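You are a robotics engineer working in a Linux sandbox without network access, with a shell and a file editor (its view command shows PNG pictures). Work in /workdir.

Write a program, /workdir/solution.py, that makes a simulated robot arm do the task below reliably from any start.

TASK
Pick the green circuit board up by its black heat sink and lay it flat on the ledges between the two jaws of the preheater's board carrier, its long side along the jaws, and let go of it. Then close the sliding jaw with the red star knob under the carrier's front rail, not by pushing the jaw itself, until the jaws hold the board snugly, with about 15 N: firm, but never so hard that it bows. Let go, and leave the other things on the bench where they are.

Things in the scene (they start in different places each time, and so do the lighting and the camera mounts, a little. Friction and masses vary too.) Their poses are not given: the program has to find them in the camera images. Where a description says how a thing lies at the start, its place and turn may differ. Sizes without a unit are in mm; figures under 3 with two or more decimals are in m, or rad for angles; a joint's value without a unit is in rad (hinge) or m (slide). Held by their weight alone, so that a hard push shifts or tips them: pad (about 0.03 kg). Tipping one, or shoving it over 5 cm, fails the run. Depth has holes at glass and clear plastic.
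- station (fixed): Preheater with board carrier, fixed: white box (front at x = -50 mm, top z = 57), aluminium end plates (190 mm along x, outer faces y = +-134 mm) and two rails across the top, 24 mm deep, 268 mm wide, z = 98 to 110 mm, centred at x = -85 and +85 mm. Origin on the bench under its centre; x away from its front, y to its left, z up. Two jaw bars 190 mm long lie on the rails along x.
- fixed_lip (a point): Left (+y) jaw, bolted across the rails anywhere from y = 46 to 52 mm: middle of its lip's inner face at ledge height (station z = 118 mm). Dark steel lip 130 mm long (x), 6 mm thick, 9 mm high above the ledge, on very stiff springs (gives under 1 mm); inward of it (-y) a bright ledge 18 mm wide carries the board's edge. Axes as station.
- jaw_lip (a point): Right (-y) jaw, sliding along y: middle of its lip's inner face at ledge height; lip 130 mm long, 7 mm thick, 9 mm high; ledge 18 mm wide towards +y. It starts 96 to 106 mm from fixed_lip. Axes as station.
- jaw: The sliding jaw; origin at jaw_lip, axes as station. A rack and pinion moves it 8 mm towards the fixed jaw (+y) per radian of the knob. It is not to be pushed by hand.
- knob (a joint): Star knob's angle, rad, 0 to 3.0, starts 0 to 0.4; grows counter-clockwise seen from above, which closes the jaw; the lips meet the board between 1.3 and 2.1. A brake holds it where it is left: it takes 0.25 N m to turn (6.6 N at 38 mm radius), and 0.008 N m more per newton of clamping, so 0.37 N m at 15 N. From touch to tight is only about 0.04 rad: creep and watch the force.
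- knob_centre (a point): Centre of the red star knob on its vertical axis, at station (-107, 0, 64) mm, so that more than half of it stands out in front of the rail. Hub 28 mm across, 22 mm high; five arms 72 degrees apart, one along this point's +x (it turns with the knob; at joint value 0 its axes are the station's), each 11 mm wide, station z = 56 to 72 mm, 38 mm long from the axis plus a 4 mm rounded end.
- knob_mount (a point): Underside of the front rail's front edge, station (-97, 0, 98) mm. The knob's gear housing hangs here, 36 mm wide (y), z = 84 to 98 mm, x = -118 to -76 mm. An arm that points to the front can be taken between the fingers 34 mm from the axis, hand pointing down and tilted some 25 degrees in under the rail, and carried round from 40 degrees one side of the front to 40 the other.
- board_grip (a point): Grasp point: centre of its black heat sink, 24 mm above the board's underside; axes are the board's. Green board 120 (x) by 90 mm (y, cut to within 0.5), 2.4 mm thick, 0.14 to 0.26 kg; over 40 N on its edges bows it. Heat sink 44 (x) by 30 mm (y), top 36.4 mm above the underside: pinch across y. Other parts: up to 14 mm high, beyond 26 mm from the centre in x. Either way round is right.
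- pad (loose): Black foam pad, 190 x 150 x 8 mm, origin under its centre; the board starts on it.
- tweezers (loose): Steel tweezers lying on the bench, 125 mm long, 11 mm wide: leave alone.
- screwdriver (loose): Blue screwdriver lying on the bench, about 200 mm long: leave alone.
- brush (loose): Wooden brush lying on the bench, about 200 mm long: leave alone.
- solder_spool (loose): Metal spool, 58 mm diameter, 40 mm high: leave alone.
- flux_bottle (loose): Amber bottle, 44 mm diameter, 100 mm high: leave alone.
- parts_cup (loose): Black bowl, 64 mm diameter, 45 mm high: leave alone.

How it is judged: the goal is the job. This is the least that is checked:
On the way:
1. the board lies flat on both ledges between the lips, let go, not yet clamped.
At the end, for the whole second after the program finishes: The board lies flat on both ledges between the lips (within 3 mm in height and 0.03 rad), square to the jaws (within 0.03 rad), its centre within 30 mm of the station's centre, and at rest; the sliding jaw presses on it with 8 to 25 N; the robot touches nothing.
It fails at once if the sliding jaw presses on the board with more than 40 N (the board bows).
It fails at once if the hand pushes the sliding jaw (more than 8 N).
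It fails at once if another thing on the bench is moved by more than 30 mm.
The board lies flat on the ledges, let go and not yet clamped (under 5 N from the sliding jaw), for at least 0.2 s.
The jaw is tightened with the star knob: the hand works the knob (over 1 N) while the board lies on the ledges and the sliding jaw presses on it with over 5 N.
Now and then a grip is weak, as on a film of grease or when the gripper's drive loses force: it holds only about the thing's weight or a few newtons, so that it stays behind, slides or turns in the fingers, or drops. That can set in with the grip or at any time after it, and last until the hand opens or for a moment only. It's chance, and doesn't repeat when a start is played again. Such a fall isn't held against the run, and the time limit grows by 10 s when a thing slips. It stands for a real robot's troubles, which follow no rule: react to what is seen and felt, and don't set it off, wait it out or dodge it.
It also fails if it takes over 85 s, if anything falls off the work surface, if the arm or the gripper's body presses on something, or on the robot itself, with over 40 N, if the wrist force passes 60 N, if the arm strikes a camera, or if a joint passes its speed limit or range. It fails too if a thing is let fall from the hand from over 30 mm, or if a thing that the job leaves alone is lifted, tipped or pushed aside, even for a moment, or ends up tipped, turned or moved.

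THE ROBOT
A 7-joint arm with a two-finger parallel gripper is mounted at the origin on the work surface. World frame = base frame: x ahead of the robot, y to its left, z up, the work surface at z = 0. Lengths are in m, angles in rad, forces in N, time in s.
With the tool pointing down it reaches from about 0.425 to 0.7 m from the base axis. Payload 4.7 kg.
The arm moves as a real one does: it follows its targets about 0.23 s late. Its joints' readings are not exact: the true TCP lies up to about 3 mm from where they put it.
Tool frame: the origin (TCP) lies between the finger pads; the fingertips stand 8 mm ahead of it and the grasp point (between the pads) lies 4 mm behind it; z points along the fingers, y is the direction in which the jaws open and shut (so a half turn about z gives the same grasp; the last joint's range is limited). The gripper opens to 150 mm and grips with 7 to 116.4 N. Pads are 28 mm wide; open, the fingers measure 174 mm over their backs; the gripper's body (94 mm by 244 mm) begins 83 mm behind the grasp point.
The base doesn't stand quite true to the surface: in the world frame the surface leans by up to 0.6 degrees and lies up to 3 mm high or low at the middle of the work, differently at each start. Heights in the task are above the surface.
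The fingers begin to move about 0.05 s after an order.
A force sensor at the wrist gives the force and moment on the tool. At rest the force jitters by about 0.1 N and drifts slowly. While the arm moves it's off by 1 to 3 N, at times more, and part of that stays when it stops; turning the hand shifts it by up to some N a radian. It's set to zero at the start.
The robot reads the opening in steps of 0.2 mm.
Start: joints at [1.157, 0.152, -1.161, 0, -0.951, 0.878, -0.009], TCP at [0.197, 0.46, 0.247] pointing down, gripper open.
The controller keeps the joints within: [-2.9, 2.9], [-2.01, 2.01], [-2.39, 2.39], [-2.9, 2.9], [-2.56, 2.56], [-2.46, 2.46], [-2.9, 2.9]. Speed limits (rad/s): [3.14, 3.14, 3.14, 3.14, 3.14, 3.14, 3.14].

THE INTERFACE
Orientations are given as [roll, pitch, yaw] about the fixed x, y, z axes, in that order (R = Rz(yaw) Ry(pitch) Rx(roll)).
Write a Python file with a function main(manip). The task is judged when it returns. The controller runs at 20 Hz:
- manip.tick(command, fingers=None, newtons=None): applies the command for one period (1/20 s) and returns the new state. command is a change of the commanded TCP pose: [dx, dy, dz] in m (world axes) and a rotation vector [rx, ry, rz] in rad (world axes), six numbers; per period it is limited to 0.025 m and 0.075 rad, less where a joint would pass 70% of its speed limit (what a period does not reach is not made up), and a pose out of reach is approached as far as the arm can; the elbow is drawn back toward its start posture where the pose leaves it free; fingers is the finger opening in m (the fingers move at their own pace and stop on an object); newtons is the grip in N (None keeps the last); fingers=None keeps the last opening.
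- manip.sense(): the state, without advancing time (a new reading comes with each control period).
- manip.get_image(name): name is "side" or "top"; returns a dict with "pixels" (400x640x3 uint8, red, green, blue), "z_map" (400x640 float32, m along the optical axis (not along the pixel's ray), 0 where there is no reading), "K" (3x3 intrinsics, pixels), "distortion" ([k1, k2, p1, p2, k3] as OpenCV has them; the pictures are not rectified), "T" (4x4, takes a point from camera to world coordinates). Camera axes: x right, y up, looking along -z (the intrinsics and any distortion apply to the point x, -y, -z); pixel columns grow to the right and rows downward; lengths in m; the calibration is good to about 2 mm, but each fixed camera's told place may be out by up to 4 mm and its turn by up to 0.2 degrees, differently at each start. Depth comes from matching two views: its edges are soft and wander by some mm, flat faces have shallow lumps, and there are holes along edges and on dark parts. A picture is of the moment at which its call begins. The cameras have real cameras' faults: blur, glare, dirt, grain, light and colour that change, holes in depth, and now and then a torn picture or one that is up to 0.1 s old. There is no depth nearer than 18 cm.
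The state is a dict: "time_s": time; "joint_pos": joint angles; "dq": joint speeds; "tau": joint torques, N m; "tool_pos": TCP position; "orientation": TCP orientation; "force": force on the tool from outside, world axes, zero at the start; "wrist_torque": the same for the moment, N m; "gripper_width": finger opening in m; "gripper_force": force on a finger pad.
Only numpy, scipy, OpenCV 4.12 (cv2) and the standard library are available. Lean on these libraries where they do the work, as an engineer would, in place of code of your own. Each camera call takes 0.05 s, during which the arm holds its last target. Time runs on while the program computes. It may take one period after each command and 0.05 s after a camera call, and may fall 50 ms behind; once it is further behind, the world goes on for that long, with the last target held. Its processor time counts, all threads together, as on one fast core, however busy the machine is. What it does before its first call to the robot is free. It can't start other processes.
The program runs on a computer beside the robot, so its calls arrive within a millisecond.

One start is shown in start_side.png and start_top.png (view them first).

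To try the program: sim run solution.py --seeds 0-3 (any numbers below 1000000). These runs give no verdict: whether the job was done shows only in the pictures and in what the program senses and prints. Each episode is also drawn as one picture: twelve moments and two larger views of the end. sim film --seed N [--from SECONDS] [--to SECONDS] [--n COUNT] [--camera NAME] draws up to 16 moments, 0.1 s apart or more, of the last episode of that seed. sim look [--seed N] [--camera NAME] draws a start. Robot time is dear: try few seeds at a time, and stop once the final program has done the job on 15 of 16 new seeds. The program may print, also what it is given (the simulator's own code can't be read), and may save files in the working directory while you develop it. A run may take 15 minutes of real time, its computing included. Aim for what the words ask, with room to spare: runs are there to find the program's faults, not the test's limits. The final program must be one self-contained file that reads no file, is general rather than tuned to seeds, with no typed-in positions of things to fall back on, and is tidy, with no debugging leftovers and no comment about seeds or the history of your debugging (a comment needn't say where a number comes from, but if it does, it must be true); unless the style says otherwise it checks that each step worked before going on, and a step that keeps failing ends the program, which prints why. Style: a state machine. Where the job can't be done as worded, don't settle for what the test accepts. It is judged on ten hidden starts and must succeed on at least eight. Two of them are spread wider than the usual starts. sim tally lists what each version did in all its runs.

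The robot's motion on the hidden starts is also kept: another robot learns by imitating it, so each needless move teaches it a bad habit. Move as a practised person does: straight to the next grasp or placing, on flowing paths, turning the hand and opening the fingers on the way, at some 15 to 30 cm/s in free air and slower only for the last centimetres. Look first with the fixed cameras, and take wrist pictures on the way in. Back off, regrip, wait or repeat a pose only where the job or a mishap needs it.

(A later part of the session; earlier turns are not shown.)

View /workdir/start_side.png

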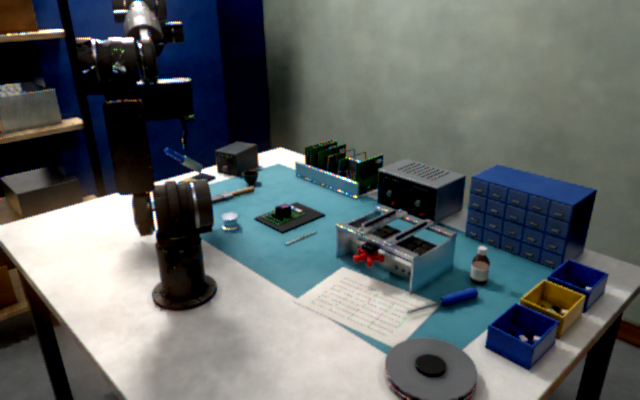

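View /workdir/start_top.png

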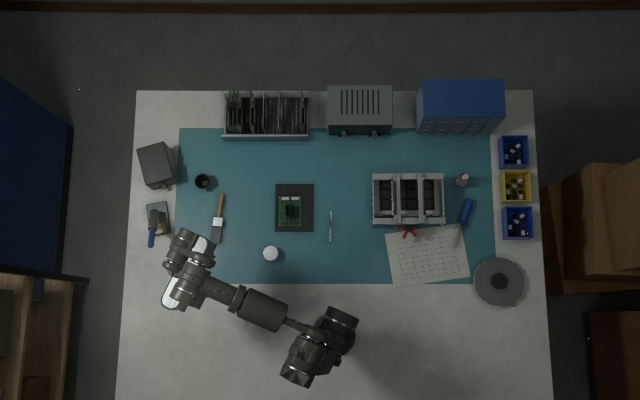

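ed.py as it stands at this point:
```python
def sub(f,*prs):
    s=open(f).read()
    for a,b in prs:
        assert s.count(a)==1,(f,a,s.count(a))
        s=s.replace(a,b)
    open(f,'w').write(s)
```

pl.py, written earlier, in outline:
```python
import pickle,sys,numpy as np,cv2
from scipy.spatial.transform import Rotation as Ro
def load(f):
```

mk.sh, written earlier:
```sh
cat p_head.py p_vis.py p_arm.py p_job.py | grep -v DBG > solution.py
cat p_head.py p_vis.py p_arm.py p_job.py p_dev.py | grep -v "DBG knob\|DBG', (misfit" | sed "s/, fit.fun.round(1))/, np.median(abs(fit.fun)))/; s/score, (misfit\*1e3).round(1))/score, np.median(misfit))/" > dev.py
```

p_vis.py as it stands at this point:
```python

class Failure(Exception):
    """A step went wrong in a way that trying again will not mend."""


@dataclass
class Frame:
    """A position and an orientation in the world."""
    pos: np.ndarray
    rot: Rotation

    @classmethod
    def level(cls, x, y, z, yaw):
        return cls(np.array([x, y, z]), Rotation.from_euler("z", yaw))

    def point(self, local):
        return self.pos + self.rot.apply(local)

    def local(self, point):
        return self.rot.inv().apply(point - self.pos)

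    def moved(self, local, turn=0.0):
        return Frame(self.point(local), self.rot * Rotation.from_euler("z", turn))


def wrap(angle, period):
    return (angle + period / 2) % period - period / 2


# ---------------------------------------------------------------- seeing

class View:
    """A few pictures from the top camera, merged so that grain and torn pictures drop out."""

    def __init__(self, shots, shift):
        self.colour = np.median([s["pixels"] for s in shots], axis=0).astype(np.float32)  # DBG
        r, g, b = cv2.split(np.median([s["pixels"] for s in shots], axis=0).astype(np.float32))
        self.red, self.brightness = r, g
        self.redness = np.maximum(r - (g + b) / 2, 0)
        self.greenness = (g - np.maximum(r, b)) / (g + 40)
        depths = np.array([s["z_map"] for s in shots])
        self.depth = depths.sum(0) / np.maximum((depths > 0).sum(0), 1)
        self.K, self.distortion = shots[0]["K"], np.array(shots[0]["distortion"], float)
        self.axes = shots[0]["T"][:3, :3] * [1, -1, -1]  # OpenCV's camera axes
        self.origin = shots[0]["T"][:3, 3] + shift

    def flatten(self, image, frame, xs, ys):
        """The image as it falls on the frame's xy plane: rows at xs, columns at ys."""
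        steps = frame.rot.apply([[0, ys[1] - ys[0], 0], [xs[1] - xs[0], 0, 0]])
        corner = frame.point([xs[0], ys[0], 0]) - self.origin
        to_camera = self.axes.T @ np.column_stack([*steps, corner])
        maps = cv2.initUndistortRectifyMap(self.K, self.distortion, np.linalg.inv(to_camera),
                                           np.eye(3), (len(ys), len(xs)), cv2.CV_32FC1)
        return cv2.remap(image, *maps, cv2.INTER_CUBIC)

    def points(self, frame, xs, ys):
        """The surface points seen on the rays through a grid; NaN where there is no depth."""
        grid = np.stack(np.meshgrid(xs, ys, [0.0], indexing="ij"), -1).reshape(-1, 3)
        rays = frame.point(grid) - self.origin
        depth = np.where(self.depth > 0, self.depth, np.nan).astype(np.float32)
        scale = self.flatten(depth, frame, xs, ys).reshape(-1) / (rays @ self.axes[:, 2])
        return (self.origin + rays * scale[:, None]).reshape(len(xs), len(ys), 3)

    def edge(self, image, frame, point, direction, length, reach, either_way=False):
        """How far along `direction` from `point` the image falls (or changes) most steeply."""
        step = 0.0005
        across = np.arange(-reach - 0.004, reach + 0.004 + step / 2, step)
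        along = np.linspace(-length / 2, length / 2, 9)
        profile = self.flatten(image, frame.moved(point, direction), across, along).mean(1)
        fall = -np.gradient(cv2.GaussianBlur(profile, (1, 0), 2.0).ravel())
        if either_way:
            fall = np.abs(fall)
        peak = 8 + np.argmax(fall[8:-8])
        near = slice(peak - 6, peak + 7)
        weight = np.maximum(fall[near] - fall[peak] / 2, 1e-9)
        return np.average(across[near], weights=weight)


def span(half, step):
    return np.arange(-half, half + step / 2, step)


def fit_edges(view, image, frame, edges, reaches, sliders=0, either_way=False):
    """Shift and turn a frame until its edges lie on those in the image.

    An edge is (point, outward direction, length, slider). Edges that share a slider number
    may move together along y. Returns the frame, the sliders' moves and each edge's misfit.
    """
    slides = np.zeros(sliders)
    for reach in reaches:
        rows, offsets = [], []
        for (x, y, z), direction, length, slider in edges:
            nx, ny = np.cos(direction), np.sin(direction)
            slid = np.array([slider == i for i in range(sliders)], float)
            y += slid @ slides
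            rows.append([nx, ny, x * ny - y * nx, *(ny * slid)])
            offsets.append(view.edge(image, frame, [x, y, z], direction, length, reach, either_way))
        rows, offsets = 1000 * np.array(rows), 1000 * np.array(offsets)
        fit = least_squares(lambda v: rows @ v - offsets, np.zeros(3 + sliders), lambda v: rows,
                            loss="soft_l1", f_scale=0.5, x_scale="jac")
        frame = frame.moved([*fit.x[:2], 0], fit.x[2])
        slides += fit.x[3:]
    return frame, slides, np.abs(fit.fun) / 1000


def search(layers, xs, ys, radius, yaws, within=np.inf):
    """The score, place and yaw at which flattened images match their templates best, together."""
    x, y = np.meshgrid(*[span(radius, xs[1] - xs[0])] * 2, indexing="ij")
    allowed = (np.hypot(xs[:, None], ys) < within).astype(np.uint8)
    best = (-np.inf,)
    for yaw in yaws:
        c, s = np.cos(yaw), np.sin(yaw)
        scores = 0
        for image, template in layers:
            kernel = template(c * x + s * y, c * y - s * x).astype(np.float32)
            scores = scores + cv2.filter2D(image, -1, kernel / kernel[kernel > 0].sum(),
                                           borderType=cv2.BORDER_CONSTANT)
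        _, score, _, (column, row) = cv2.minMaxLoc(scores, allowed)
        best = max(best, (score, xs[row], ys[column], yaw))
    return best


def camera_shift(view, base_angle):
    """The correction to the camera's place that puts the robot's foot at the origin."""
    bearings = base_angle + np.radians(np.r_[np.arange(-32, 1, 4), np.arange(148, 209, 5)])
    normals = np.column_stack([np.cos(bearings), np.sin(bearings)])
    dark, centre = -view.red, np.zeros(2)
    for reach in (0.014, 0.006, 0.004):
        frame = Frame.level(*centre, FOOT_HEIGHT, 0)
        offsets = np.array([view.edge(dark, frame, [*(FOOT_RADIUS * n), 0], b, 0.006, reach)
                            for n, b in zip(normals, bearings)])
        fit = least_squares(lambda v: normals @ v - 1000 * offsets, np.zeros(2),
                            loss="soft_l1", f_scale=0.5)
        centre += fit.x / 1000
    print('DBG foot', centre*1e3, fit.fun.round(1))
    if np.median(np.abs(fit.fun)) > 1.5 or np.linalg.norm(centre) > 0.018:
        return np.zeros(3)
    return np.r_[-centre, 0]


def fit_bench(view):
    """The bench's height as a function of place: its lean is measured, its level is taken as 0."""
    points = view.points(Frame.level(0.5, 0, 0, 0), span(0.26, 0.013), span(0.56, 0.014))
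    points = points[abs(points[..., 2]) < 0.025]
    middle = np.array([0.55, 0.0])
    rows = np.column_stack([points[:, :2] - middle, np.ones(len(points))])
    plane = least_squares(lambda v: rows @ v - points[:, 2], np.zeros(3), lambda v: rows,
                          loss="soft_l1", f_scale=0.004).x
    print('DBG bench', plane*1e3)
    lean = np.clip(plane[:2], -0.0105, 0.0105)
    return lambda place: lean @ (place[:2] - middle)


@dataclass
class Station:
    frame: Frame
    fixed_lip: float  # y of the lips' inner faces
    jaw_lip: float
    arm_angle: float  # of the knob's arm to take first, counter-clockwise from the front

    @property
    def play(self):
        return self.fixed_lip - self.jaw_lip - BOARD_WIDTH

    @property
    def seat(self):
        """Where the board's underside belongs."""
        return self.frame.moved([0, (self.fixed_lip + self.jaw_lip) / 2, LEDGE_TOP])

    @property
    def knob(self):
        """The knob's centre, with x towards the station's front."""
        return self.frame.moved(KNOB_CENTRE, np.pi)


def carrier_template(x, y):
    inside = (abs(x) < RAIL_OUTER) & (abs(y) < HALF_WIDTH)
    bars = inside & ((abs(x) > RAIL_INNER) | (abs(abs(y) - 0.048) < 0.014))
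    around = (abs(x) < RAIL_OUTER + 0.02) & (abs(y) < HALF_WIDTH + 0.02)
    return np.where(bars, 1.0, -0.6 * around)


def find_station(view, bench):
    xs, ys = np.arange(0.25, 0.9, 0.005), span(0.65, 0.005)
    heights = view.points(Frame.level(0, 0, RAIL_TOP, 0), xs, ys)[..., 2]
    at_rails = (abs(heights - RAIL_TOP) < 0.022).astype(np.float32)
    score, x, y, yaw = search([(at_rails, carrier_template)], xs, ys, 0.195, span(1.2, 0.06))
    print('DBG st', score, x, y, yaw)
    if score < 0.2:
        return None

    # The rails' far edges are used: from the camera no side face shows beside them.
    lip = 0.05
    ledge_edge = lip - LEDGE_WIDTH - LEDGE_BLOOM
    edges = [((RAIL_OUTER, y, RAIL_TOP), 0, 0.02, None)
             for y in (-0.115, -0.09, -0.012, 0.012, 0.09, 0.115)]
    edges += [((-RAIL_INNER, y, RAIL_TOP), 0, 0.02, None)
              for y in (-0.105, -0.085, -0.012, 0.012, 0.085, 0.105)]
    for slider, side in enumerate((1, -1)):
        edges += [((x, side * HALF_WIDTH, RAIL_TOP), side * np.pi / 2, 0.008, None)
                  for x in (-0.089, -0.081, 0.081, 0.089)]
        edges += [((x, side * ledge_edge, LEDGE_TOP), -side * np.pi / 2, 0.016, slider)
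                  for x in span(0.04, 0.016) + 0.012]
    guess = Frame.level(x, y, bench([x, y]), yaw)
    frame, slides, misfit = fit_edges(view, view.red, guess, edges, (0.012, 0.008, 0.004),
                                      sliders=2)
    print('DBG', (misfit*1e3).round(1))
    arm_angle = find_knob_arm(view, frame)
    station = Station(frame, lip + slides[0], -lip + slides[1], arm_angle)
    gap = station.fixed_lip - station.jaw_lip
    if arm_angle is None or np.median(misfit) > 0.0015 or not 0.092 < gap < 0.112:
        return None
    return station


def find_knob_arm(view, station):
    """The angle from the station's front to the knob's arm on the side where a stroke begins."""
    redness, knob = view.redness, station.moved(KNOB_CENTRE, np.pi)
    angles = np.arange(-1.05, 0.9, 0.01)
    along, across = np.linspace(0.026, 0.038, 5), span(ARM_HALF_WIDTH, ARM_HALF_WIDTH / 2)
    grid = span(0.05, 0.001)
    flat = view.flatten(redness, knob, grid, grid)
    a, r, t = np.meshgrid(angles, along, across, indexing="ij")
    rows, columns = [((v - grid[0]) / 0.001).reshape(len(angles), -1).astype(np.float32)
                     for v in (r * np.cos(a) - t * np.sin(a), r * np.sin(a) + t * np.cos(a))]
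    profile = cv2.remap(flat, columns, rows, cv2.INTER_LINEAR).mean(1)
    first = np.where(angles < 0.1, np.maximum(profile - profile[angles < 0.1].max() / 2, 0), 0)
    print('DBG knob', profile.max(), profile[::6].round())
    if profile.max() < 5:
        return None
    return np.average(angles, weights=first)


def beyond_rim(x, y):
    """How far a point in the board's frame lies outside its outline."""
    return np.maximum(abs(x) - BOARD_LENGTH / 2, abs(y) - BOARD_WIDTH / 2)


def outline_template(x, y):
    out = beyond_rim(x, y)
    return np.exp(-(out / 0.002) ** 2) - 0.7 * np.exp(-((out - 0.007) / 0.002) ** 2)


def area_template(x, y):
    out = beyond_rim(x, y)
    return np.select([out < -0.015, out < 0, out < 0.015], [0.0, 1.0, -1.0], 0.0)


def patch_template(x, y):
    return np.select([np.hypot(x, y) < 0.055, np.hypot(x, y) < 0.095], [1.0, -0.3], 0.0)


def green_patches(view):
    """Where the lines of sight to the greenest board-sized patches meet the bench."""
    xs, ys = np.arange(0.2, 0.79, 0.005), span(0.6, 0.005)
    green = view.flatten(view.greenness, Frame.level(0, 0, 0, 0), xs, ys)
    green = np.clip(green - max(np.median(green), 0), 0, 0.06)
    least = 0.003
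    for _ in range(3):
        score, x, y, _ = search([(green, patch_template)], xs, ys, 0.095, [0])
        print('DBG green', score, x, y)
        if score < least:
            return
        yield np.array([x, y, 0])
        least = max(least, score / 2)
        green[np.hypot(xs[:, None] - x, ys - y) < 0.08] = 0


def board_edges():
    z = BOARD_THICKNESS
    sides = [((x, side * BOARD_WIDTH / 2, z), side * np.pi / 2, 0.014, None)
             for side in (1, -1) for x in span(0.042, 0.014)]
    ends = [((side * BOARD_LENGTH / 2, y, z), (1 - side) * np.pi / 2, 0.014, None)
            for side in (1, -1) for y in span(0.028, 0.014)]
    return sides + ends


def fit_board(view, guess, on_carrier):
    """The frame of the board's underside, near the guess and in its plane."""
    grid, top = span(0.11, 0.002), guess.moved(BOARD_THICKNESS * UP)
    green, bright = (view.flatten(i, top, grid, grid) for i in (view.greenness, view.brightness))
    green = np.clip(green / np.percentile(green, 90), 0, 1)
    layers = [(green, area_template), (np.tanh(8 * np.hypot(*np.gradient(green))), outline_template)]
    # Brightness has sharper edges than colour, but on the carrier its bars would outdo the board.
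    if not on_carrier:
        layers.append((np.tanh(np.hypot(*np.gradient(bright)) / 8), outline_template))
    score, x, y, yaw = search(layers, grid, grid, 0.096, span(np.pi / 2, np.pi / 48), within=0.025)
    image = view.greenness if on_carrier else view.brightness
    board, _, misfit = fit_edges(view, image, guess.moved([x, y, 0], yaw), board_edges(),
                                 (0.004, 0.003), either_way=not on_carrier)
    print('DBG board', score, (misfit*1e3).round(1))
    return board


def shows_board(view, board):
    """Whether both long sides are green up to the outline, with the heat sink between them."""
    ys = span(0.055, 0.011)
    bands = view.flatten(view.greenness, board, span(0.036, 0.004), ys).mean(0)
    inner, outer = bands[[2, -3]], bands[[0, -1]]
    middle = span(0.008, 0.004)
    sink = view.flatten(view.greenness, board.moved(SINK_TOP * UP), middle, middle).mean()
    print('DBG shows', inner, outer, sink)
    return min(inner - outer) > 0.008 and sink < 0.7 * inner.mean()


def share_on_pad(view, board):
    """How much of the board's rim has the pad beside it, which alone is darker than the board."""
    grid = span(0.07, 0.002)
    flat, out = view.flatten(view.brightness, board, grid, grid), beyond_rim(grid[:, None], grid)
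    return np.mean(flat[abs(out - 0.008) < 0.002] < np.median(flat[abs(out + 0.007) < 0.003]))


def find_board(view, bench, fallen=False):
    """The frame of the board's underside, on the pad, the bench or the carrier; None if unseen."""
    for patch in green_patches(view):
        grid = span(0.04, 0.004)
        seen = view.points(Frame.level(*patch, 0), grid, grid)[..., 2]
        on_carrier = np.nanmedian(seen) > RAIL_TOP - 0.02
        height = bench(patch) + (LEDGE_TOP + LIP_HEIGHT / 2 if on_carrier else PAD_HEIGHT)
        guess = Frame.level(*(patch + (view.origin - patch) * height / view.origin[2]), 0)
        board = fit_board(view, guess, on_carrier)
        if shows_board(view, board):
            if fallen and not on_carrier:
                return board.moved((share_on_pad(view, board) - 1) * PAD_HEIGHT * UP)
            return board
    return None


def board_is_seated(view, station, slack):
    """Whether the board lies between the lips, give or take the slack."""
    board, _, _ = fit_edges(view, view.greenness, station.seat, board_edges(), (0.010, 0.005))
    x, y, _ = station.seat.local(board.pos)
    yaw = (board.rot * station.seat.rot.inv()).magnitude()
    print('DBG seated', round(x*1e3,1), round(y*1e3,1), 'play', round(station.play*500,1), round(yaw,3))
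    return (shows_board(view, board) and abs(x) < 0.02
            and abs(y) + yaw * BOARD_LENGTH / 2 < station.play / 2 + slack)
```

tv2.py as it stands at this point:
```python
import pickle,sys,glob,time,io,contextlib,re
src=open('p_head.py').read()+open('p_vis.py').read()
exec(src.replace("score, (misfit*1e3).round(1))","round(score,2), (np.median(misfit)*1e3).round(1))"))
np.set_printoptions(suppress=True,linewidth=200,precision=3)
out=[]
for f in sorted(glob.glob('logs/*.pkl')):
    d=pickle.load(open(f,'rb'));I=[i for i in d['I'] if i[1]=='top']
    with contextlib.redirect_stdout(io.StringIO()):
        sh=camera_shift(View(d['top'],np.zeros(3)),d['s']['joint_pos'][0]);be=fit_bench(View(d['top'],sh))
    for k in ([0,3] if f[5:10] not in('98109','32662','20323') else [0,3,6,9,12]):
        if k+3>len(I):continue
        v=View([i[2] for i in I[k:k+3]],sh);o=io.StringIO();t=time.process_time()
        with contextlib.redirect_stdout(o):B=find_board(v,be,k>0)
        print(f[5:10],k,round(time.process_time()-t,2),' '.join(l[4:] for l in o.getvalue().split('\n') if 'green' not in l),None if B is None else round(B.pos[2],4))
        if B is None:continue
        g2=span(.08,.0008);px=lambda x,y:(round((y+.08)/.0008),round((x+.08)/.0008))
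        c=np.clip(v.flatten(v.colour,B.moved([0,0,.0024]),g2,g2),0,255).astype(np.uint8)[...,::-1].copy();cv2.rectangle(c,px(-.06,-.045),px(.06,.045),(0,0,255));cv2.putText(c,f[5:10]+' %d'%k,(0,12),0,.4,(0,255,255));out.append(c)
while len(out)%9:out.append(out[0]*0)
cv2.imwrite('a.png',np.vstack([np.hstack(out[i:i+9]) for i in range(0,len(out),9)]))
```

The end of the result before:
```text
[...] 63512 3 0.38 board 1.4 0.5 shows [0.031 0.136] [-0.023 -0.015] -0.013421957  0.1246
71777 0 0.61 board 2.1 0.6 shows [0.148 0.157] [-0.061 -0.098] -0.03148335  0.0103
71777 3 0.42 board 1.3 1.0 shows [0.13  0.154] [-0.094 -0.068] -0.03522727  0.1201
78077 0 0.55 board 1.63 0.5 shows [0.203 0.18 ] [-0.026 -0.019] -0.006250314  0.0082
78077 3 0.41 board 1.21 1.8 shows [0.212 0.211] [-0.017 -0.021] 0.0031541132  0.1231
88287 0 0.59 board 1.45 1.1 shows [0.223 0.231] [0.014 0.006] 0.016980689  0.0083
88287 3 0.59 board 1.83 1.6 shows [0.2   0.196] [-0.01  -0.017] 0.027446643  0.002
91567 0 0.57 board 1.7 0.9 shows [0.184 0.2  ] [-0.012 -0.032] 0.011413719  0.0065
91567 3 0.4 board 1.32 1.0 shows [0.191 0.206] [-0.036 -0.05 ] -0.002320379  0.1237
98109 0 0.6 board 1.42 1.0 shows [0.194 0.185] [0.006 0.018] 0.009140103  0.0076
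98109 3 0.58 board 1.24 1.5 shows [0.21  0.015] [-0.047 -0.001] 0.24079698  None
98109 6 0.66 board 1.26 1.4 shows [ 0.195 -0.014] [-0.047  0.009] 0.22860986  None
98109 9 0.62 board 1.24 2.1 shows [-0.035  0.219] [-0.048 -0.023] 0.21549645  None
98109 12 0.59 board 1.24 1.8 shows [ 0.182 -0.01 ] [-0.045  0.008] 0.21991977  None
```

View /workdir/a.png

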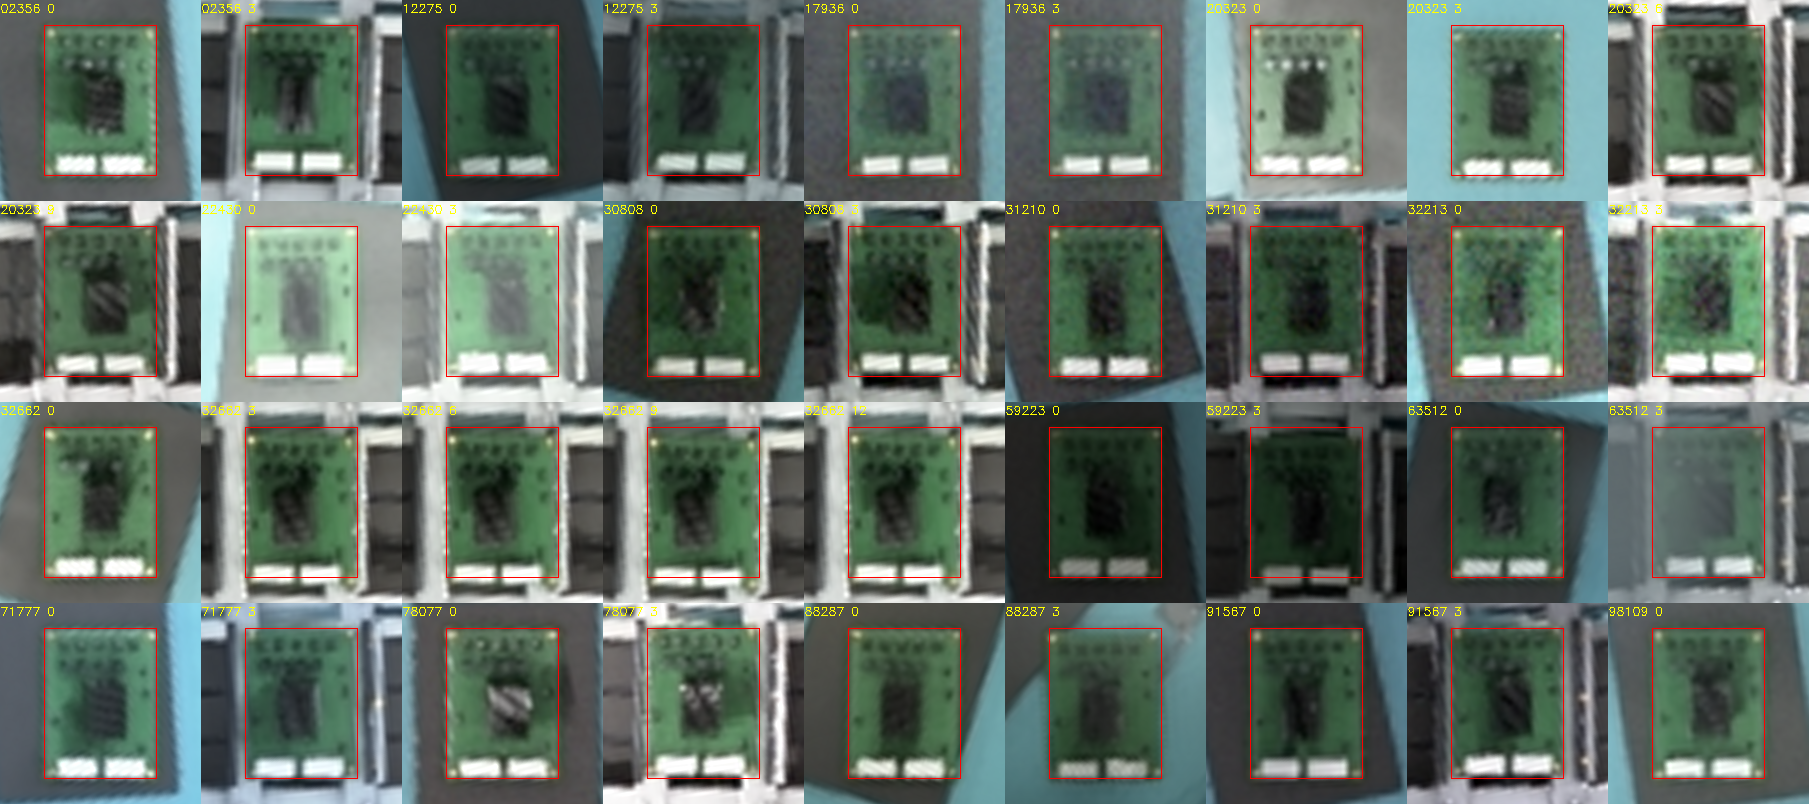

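```bash
cd /workdir; python3 - <<'E'
from ed import sub
sub('p_vis.py',("        self.red, self.brightness = r, g\n","        # Most of the picture is grey floor and bench, which gives the white balance.\n        r, b = (c / np.median((c[::4, ::4] + 1) / (g[::4, ::4] + 1)) for c in (r, b))\n        self.red, self.brightness = r, g\n"),
("green / np.percentile(green, 90)","green / max(np.percentile(green, 90), 0.01)"))
E
python3 tv2.py | cut -c1-110 | grep -v " [6-9] \| 12 "; cat > tv3.py <<'E'
import pickle,sys,glob,io,contextlib
src=open('p_head.py').read()+open('p_vis.py').read()
exec(src.replace("'DBG', (misfit*1e3).round(1))","'DBG mis', (np.percentile(misfit,[50,90])*1e3))").replace("fit.fun.round(1))","np.median(abs(fit.fun)).round(2))").replace("profile.max(), profile[::6].round()","profile.max().round()").replace("'DBG st', score, x, y, yaw","'DBG st', round(score,2)"))
np.set_printoptions(suppress=True,linewidth=200,precision=1)
for f in sorted(glob.glob('logs/*.pkl')):
    d=pickle.load(open(f,'rb'));o=io.StringIO()
    with contextlib.redirect_stdout(o):
        sh=camera_shift(View(d['top'],np.zeros(3)),d['s']['joint_pos'][0]);v=View(d['top'],sh);S=find_station(v,fit_bench(v))
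    print(f[5:10],' '.join(l[4:] for l in o.getvalue().split('\n')),round(S.play*1e3,1),round(S.fixed_lip*1e3,1))
E
python3 tv3.py; sh mk.sh; cp dev.py fe.py; cat >> fe.py <<'E'
_l=Job.leave
def leave(self):
    _l(self);r=self.robot;K=self.station.knob;r.hold(1.5);a=self.arm_angle;print('left at',a)
    r.arrive(timed(route(r.target,[],hand_at_knob(K,a)),.08));r.hold(.2);free=r.wrench(3);h=a-.05;o=[]
    for i in range(200):
        h+=.004;r.step(hand_at_knob(K,h,0,min(.0045,i*.0003)),PUSH_OPENING if i>5 else None);t,an=self.feel_knob(free)
        if t>.15 and i%2:o.append('%.3f:%.4f'%(t,an-a))
        if t>.45:break
    print(' '.join(o))
Job.leave=leave
E
sim run fe.py --seeds 15,16 | grep -v "printed\|DBG foot\|DBG shows\|DBG green"; sim tally | tail -20
```

```text
02356 0 0.55 board 1.61 0.9 shows [0.191 0.191] [-0.019 -0.019] 0.0008350049  0.0082
02356 3 0.37 board 1.26 2.4 shows [0.189 0.213] [-0.032 -0.024] -0.0068136896  0.1226
12275 0 0.54 board 1.62 0.7 shows [0.203 0.196] [-0.007  0.001] 0.009137406  0.0089
12275 3 0.38 board 1.21 1.6 shows [0.167 0.195] [-0.027 -0.013] -0.013915617  0.1213
17936 0 0.56 board 1.52 1.2 shows [0.113 0.14 ] [-0.033 -0.009] -0.06684799  0.0095
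17936 3 0.56 board 1.54 1.1 shows [0.102 0.121] [-0.025 -0.006] -0.08800334  0.0095
20323 0 0.6 board 1.43 2.6 shows [0.096 0.13 ] [-0.004 -0.017] 0.0111452285  0.0046
20323 3 0.57 board 2.26 0.5 shows [0.181 0.191] [-0.038 -0.038] 0.0037411524  -0.0004
22430 0 0.56 board 1.43 1.2 shows [0.157 0.151] [0.012 0.001] 0.0008122546  0.0088
22430 3 0.38 board 1.03 0.8 shows [0.178 0.145] [0.002 0.002] -0.00034041272  0.1216
30808 0 0.57 board 1.36 0.7 shows [0.213 0.244] [-0.009 -0.01 ] 0.005323662  0.0067
30808 3 0.37 board 1.18 1.7 shows [0.201 0.196] [-0.014 -0.016] -0.009806288  0.1244
31210 0 0.58 board 1.54 0.7 shows [0.222 0.228] [-0.017 -0.031] -0.007093704  0.008
31210 3 0.39 board 1.22 1.2 shows [0.228 0.198] [-0.064 -0.033] -0.017052995  0.1229
32213 0 0.53 board 1.27 0.5 shows [0.187 0.238] [-0.021  0.004] -0.0057803174  0.0086
32213 3 0.38 board 1.18 0.9 shows [0.207 0.244] [-0.017 -0.014] 0.0037686867  0.1216
32662 0 0.57 board 1.42 1.0 shows [0.209 0.206] [0.006 0.007] 0.034260735  0.0105
32662 3 0.41 board 1.19 2.0 shows [0.218 0.24 ] [ 0.001 -0.015] 0.036083654  0.1207
59223 0 0.51 board 1.66 0.6 shows [0.226 0.204] [-0.032 -0.006] 0.00889043  0.008
59223 3 0.39 board 1.15 1.5 shows [0.195 0.192] [-0.018 -0.007] 0.018837165  0.1224
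63512 0 0.61 board 1.59 0.4 shows [0.177 0.174] [-0.008 -0.021] -0.0009922725  0.0074
63512 3 0.41 board 1.38 0.5 shows [0.031 0.136] [-0.023 -0.021] -0.013134044  0.1246
71777 0 0.57 board 1.62 0.6 shows [0.201 0.209] [ 0.004 -0.029] 0.020168124  0.0103
71777 3 0.4 board 1.14 1.5 shows [0.178 0.205] [-0.033 -0.013] 0.016082251  0.1201
78077 0 0.55 board 1.6 0.5 shows [0.203 0.18 ] [-0.023 -0.016] -0.0033783412  0.0082
78077 3 0.4 board 1.21 1.8 shows [0.212 0.211] [-0.017 -0.02 ] 0.005353202  0.1231
88287 0 0.55 board 1.58 1.1 shows [0.202 0.21 ] [-0.006 -0.022] 0.0008078718  0.0083
88287 3 0.55 board 1.79 1.6 shows [0.181 0.176] [-0.04  -0.049] 0.008145523  0.002
91567 0 0.56 board 1.64 0.9 shows [0.196 0.213] [-0.011 -0.018] 0.018535804  0.0065
91567 3 0.36 board 1.22 0.9 shows [0.204 0.219] [-0.02  -0.035] 0.007952116  0.1238
98109 0 0.55 board 1.49 1.0 shows [0.192 0.182] [ 0.002 -0.   ] 0.0041360306  0.0076
98109 3 0.61 board 1.24 1.5 shows [0.208 0.011] [-0.051 -0.008] 0.23831293  None
02356 foot [ 0.9 -4.9] 0.25 bench [10.5  2.   4.3] st 0.78 mis [0.5 1.2] knob 62.0  9.9 47.5
12275 foot [-4.  11.2] 0.24 bench [-5.1  3.4 -6.7] st 0.63 mis [0.1 0.8] knob 47.0  14.4 51.0
17936 foot [4.9 0.3] 0.2 bench [-2.2  5.1  1.6] st 0.66 mis [0.3 0.5] knob 54.0  12.2 48.3
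20323 foot [-2.6  3.9] 0.21 bench [ -2.3   9.4 -10.4] st 0.66 mis [0.3 0.7] knob 59.0  14.7 51.1
22430 foot [-6.2 -0.6] 0.44 bench [ 4.1 -3.5 -2.1] st 0.66 mis [0.1 0.3] knob 54.0  10.6 48.0
30808 foot [8.  0.5] 0.29 bench [7.3 5.7 6.8] st 0.7 mis [0.2 0.7] knob 42.0  12.3 49.6
31210 foot [-1.2 -5.5] 0.15 bench [-5.3  0.1  5. ] st 0.68 mis [0.3 0.7] knob 67.0  10.6 46.9
32213 foot [4.3 2.2] 0.51 bench [-6.  -2.3  3.3] st 0.68 mis [0.3 0.9] knob 51.0  14.7 51.6
32662 foot [ 1.3 -3.1] 0.28 bench [7.  7.2 1.8] st 0.76 mis [0.2 0.7] knob 65.0  9.6 47.9
59223 foot [ 0.7 -0.2] 0.55 bench [-2.4  0.1  6.7] st 0.68 mis [0.2 0.8] knob 41.0  10.5 47.5
63512 foot [4.1 3. ] 0.3 bench [-0.5  7.2  7.5] st 0.66 mis [0.1 0.3] knob 64.0  14.6 51.4
71777 foot [-0.9  1.8] 0.33 bench [ 0.6  9.4 -2. ] st 0.74 mis [0.4 1. ] knob 69.0  13.7 50.8
78077 foot [2.8 5.1] 0.12 bench [10.8 -1.1  7.6] st 0.7 mis [0.3 0.7] knob 57.0  7.2 46.4
88287 foot [-3.6 -0.5] 0.25 bench [-3.4 -1.6 -4.7] st 0.67 mis [0.2 0.6] knob 53.0  13.2 51.8
91567 foot [-0.7  2.9] 0.13 bench [-6.1  6.3 -0.4] st 0.68 mis [0.1 0.5] knob 59.0  13.3 51.3
98109 foot [-3.1  2. ] 0.21 bench [ 2.7 -3.1  6.1] st 0.7 mis [0.4 0.9] knob 58.0  12.8 51.4
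seed 15: ran (33.74 s, 0.19 s of it while the program computed)
  peaks (forces smoothed over 0.04 s; joint_speed as a share of its limit): {'wrist_N': 13.56, 'joint_speed': 0.37}
    DBG board 1.430131435394287 0.0026434422334085652
    DBG [0.5644 0.342  0.0032] -0.1830704741738135 play 0.014744348219460135 a0 -0.5781175156617263 y0 -54.08989122580329 board [ 0.5451 -0.3662  0.0046] -0.26970376904175686
    DBG grip 0.029756 44.951770305633545
    DBG touch -1.099323467393859 [ 0.9449  0.2094 -7.1034  0.1912 -0.1183  0.0291] [-0.0002  0.0001 -0.0011]
    DBG seated -0.4 0.9 play 7.4 0.0
    DBG tight 15.939291100713278 free 0.26677562541729993 46 angle 0.12807240762053257 late 0.07978345728565925
    DBG seated -1.2 7.9 play 7.4 0.006
    Done: the board is clamped with about 16 N.
    left at 0.12807240762053257
    0.176:-0.0075 0.232:-0.0056 0.246:-0.0047 0.262:-0.0033 0.276:-0.0021 0.286:-0.0013 0.298:-0.0005 0.307:0.0004 0.318:0.0011 0.329:0.0022 0.339:0.0031 0.350:0.0039 0.365:0.0047 0.374:0.0058 0.384:0.0066 0.395:0.0094 0.406:0.0137 0.415:0.0181 0.426:0.0223 0.441:0.0271 0.450:0.0319
    logs/20323.pkl [(0.05, 'survey'), (0.39, 'pick'), (5.74, 'carry'), (9.19, 'set_down'), (11.34, 'reach_knob'), (14.04, 'check_board'), (14.29, 'turn'), (17.14, 'next_arm'), (20.19, 'turn'), (24.84, 'leave')]
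seed 16: ran (28.17 s, 0.22 s of it while the program computed)
  peaks (forces smoothed over 0.04 s; joint_speed as a share of its limit): {'wrist_N': 13.25, 'joint_speed': 0.46}
    DBG board 1.4191322326660156 0.0005204941338995397
    DBG [ 0.5774 -0.1763  0.0009] -0.06091592510178549 play 0.012337802323540328 a0 -0.5880306048161258 y0 -54.84189136184253 board [0.4598 0.3306 0.0065] 0.537134600972638
    DBG grip 0.029756 44.97197449207306
    DBG touch -0.608705089922501 [  2.1905   0.7486 -12.7286  -0.1504   0.4245   0.0014] [ 0.     -0.0004 -0.0006]
    DBG seated 2.0 -1.3 play 6.2 0.003
    DBG tight 16.833132680261855 free 0.25724770313843953 31 angle -0.38076675500662444 late -0.11832437919712246
    DBG seated 2.2 5.7 play 6.2 0.0
    Done: the board is clamped with about 17 N.
    left at -0.38076675500662444
    0.226:0.0080 0.282:0.0089 0.313:0.0096 0.339:0.0105 0.370:0.0111 0.391:0.0133 0.404:0.0177 0.414:0.0220 0.426:0.0269 0.439:0.0313 0.449:0.0360
    logs/81652.pkl [(0.05, 'survey'), (0.42, 'pick'), (3.42, 'carry'), (6.22, 'set_down'), (8.37, 'reach_knob'), (11.07, 'check_board'), (11.32, 'turn'), (14.62, 'next_arm'), (17.42, 'turn'), (20.32, 'leave')]
seed 15 drawn, picture: /workdir/pics/film_35_15.png
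seed 16 drawn, picture: /workdir/pics/film_35_16.png
2 run
versions 1-3: 7 runs
version 4, dev.py: 4 runs, on seeds 0-3; peak wrist force 20 N, highest fall 0 mm, largest shift of a thing to be left alone 1 mm
version 5, dev.py: 8 runs, on seeds 4-11; peak wrist force 14 N, highest fall 0 mm, largest shift of a thing to be left alone 2 mm
version 6, dev.py: 6 runs, on seeds 5-6,9-10,12-13; peak wrist force 17 N, highest fall 0 mm, largest shift of a thing to be left alone 2 mm
version 7, fa.py: 1 runs, on seeds 7; peak wrist force 13 N, highest fall 0 mm, largest shift of a thing to be left alone 0 mm
version 8, fc.py: 1 runs, on seeds 4; peak wrist force 16 N, highest fall 86 mm, largest shift of a thing to be left alone 8 mm
version 9, fd.py: 1 runs, on seeds 13; peak wrist force 13 N, highest fall 0 mm, largest shift of a thing to be left alone 1 mm
version 10, fb.py: 1 runs, on seeds 8; peak wrist force 17 N, highest fall 0 mm, largest shift of a thing to be left alone 0 mm
version 11, fb.py: 1 runs, on seeds 8; peak wrist force 12 N, highest fall 0 mm, largest shift of a thing to be left alone 0 mm
version 12, fd.py: 1 runs, on seeds 15; peak wrist force 13 N, highest fall 143 mm, largest shift of a thing to be left alone 1 mm
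version 13, fc.py: 1 runs, on seeds 14; peak wrist force 37 N, highest fall 45 mm, largest shift of a thing to be left alone 82 mm
version 14, fa.py: 1 runs, on seeds 7; peak wrist force 16 N, highest fall 0 mm, largest shift of a thing to be left alone 0 mm
version 15, fe.py: 2 runs, on seeds 15-16; peak wrist force 14 N, highest fall 0 mm, largest shift of a thing to be left alone 0 mm
The program as it stands hasn't run.
```

```bash
cd /workdir; python3 pl.py 32662 3.3 9.6 b.png
```

View /workdir/b.png

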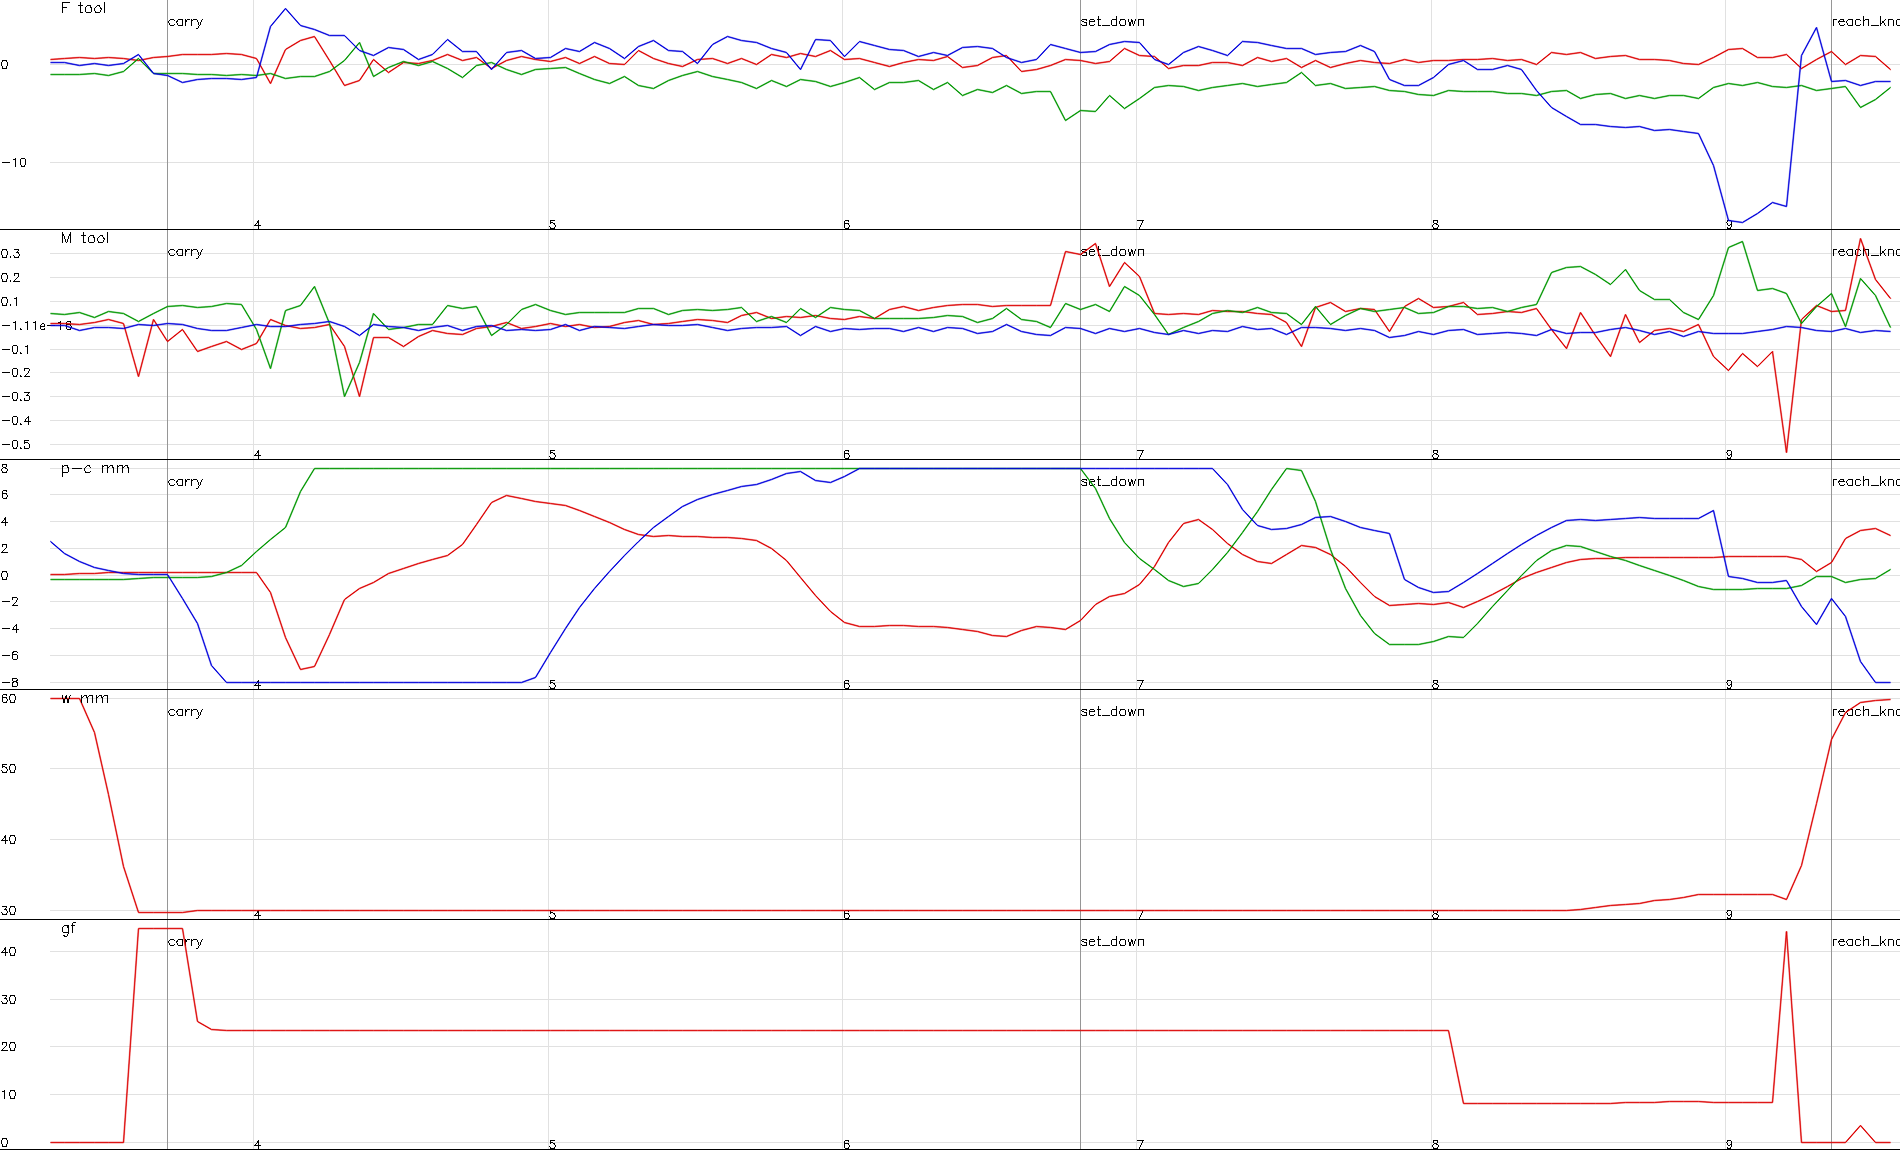

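```bash
cd /workdir; cat > pw.py <<'E'
from pl import *
import glob,os
out=[]
for f in sorted(glob.glob('logs/*.pkl'),key=os.path.getmtime)[-int(sys.argv[1]):]:
    d=load(f);t=[x for x,n in d['M'] if n=='set_down']
    if not t:continue
    i=np.searchsorted(d['t'],t[0]-.01);c=d['c'][i];S=d['R'][i+20]
    p=S.inv().apply(d['p']-c)*1e3;cc=S.inv().apply(d['c']-c)*1e3
    out.append(plot(d,t[0],t[0]+2.1,W=470,H=250,panels=[(f[5:10]+' y, cmd, h/4',np.c_[np.clip(p[:,1],-6,6),cc[:,1],np.clip((32-p[:,2])/4,-1,6)])]))
while len(out)%4:out.append(out[0]*0)
cv2.imwrite('b.png',np.vstack([np.hstack(out[i:i+4]) for i in range(0,len(out),4)]))
E
python3 pw.py 17
```

View /workdir/b.png

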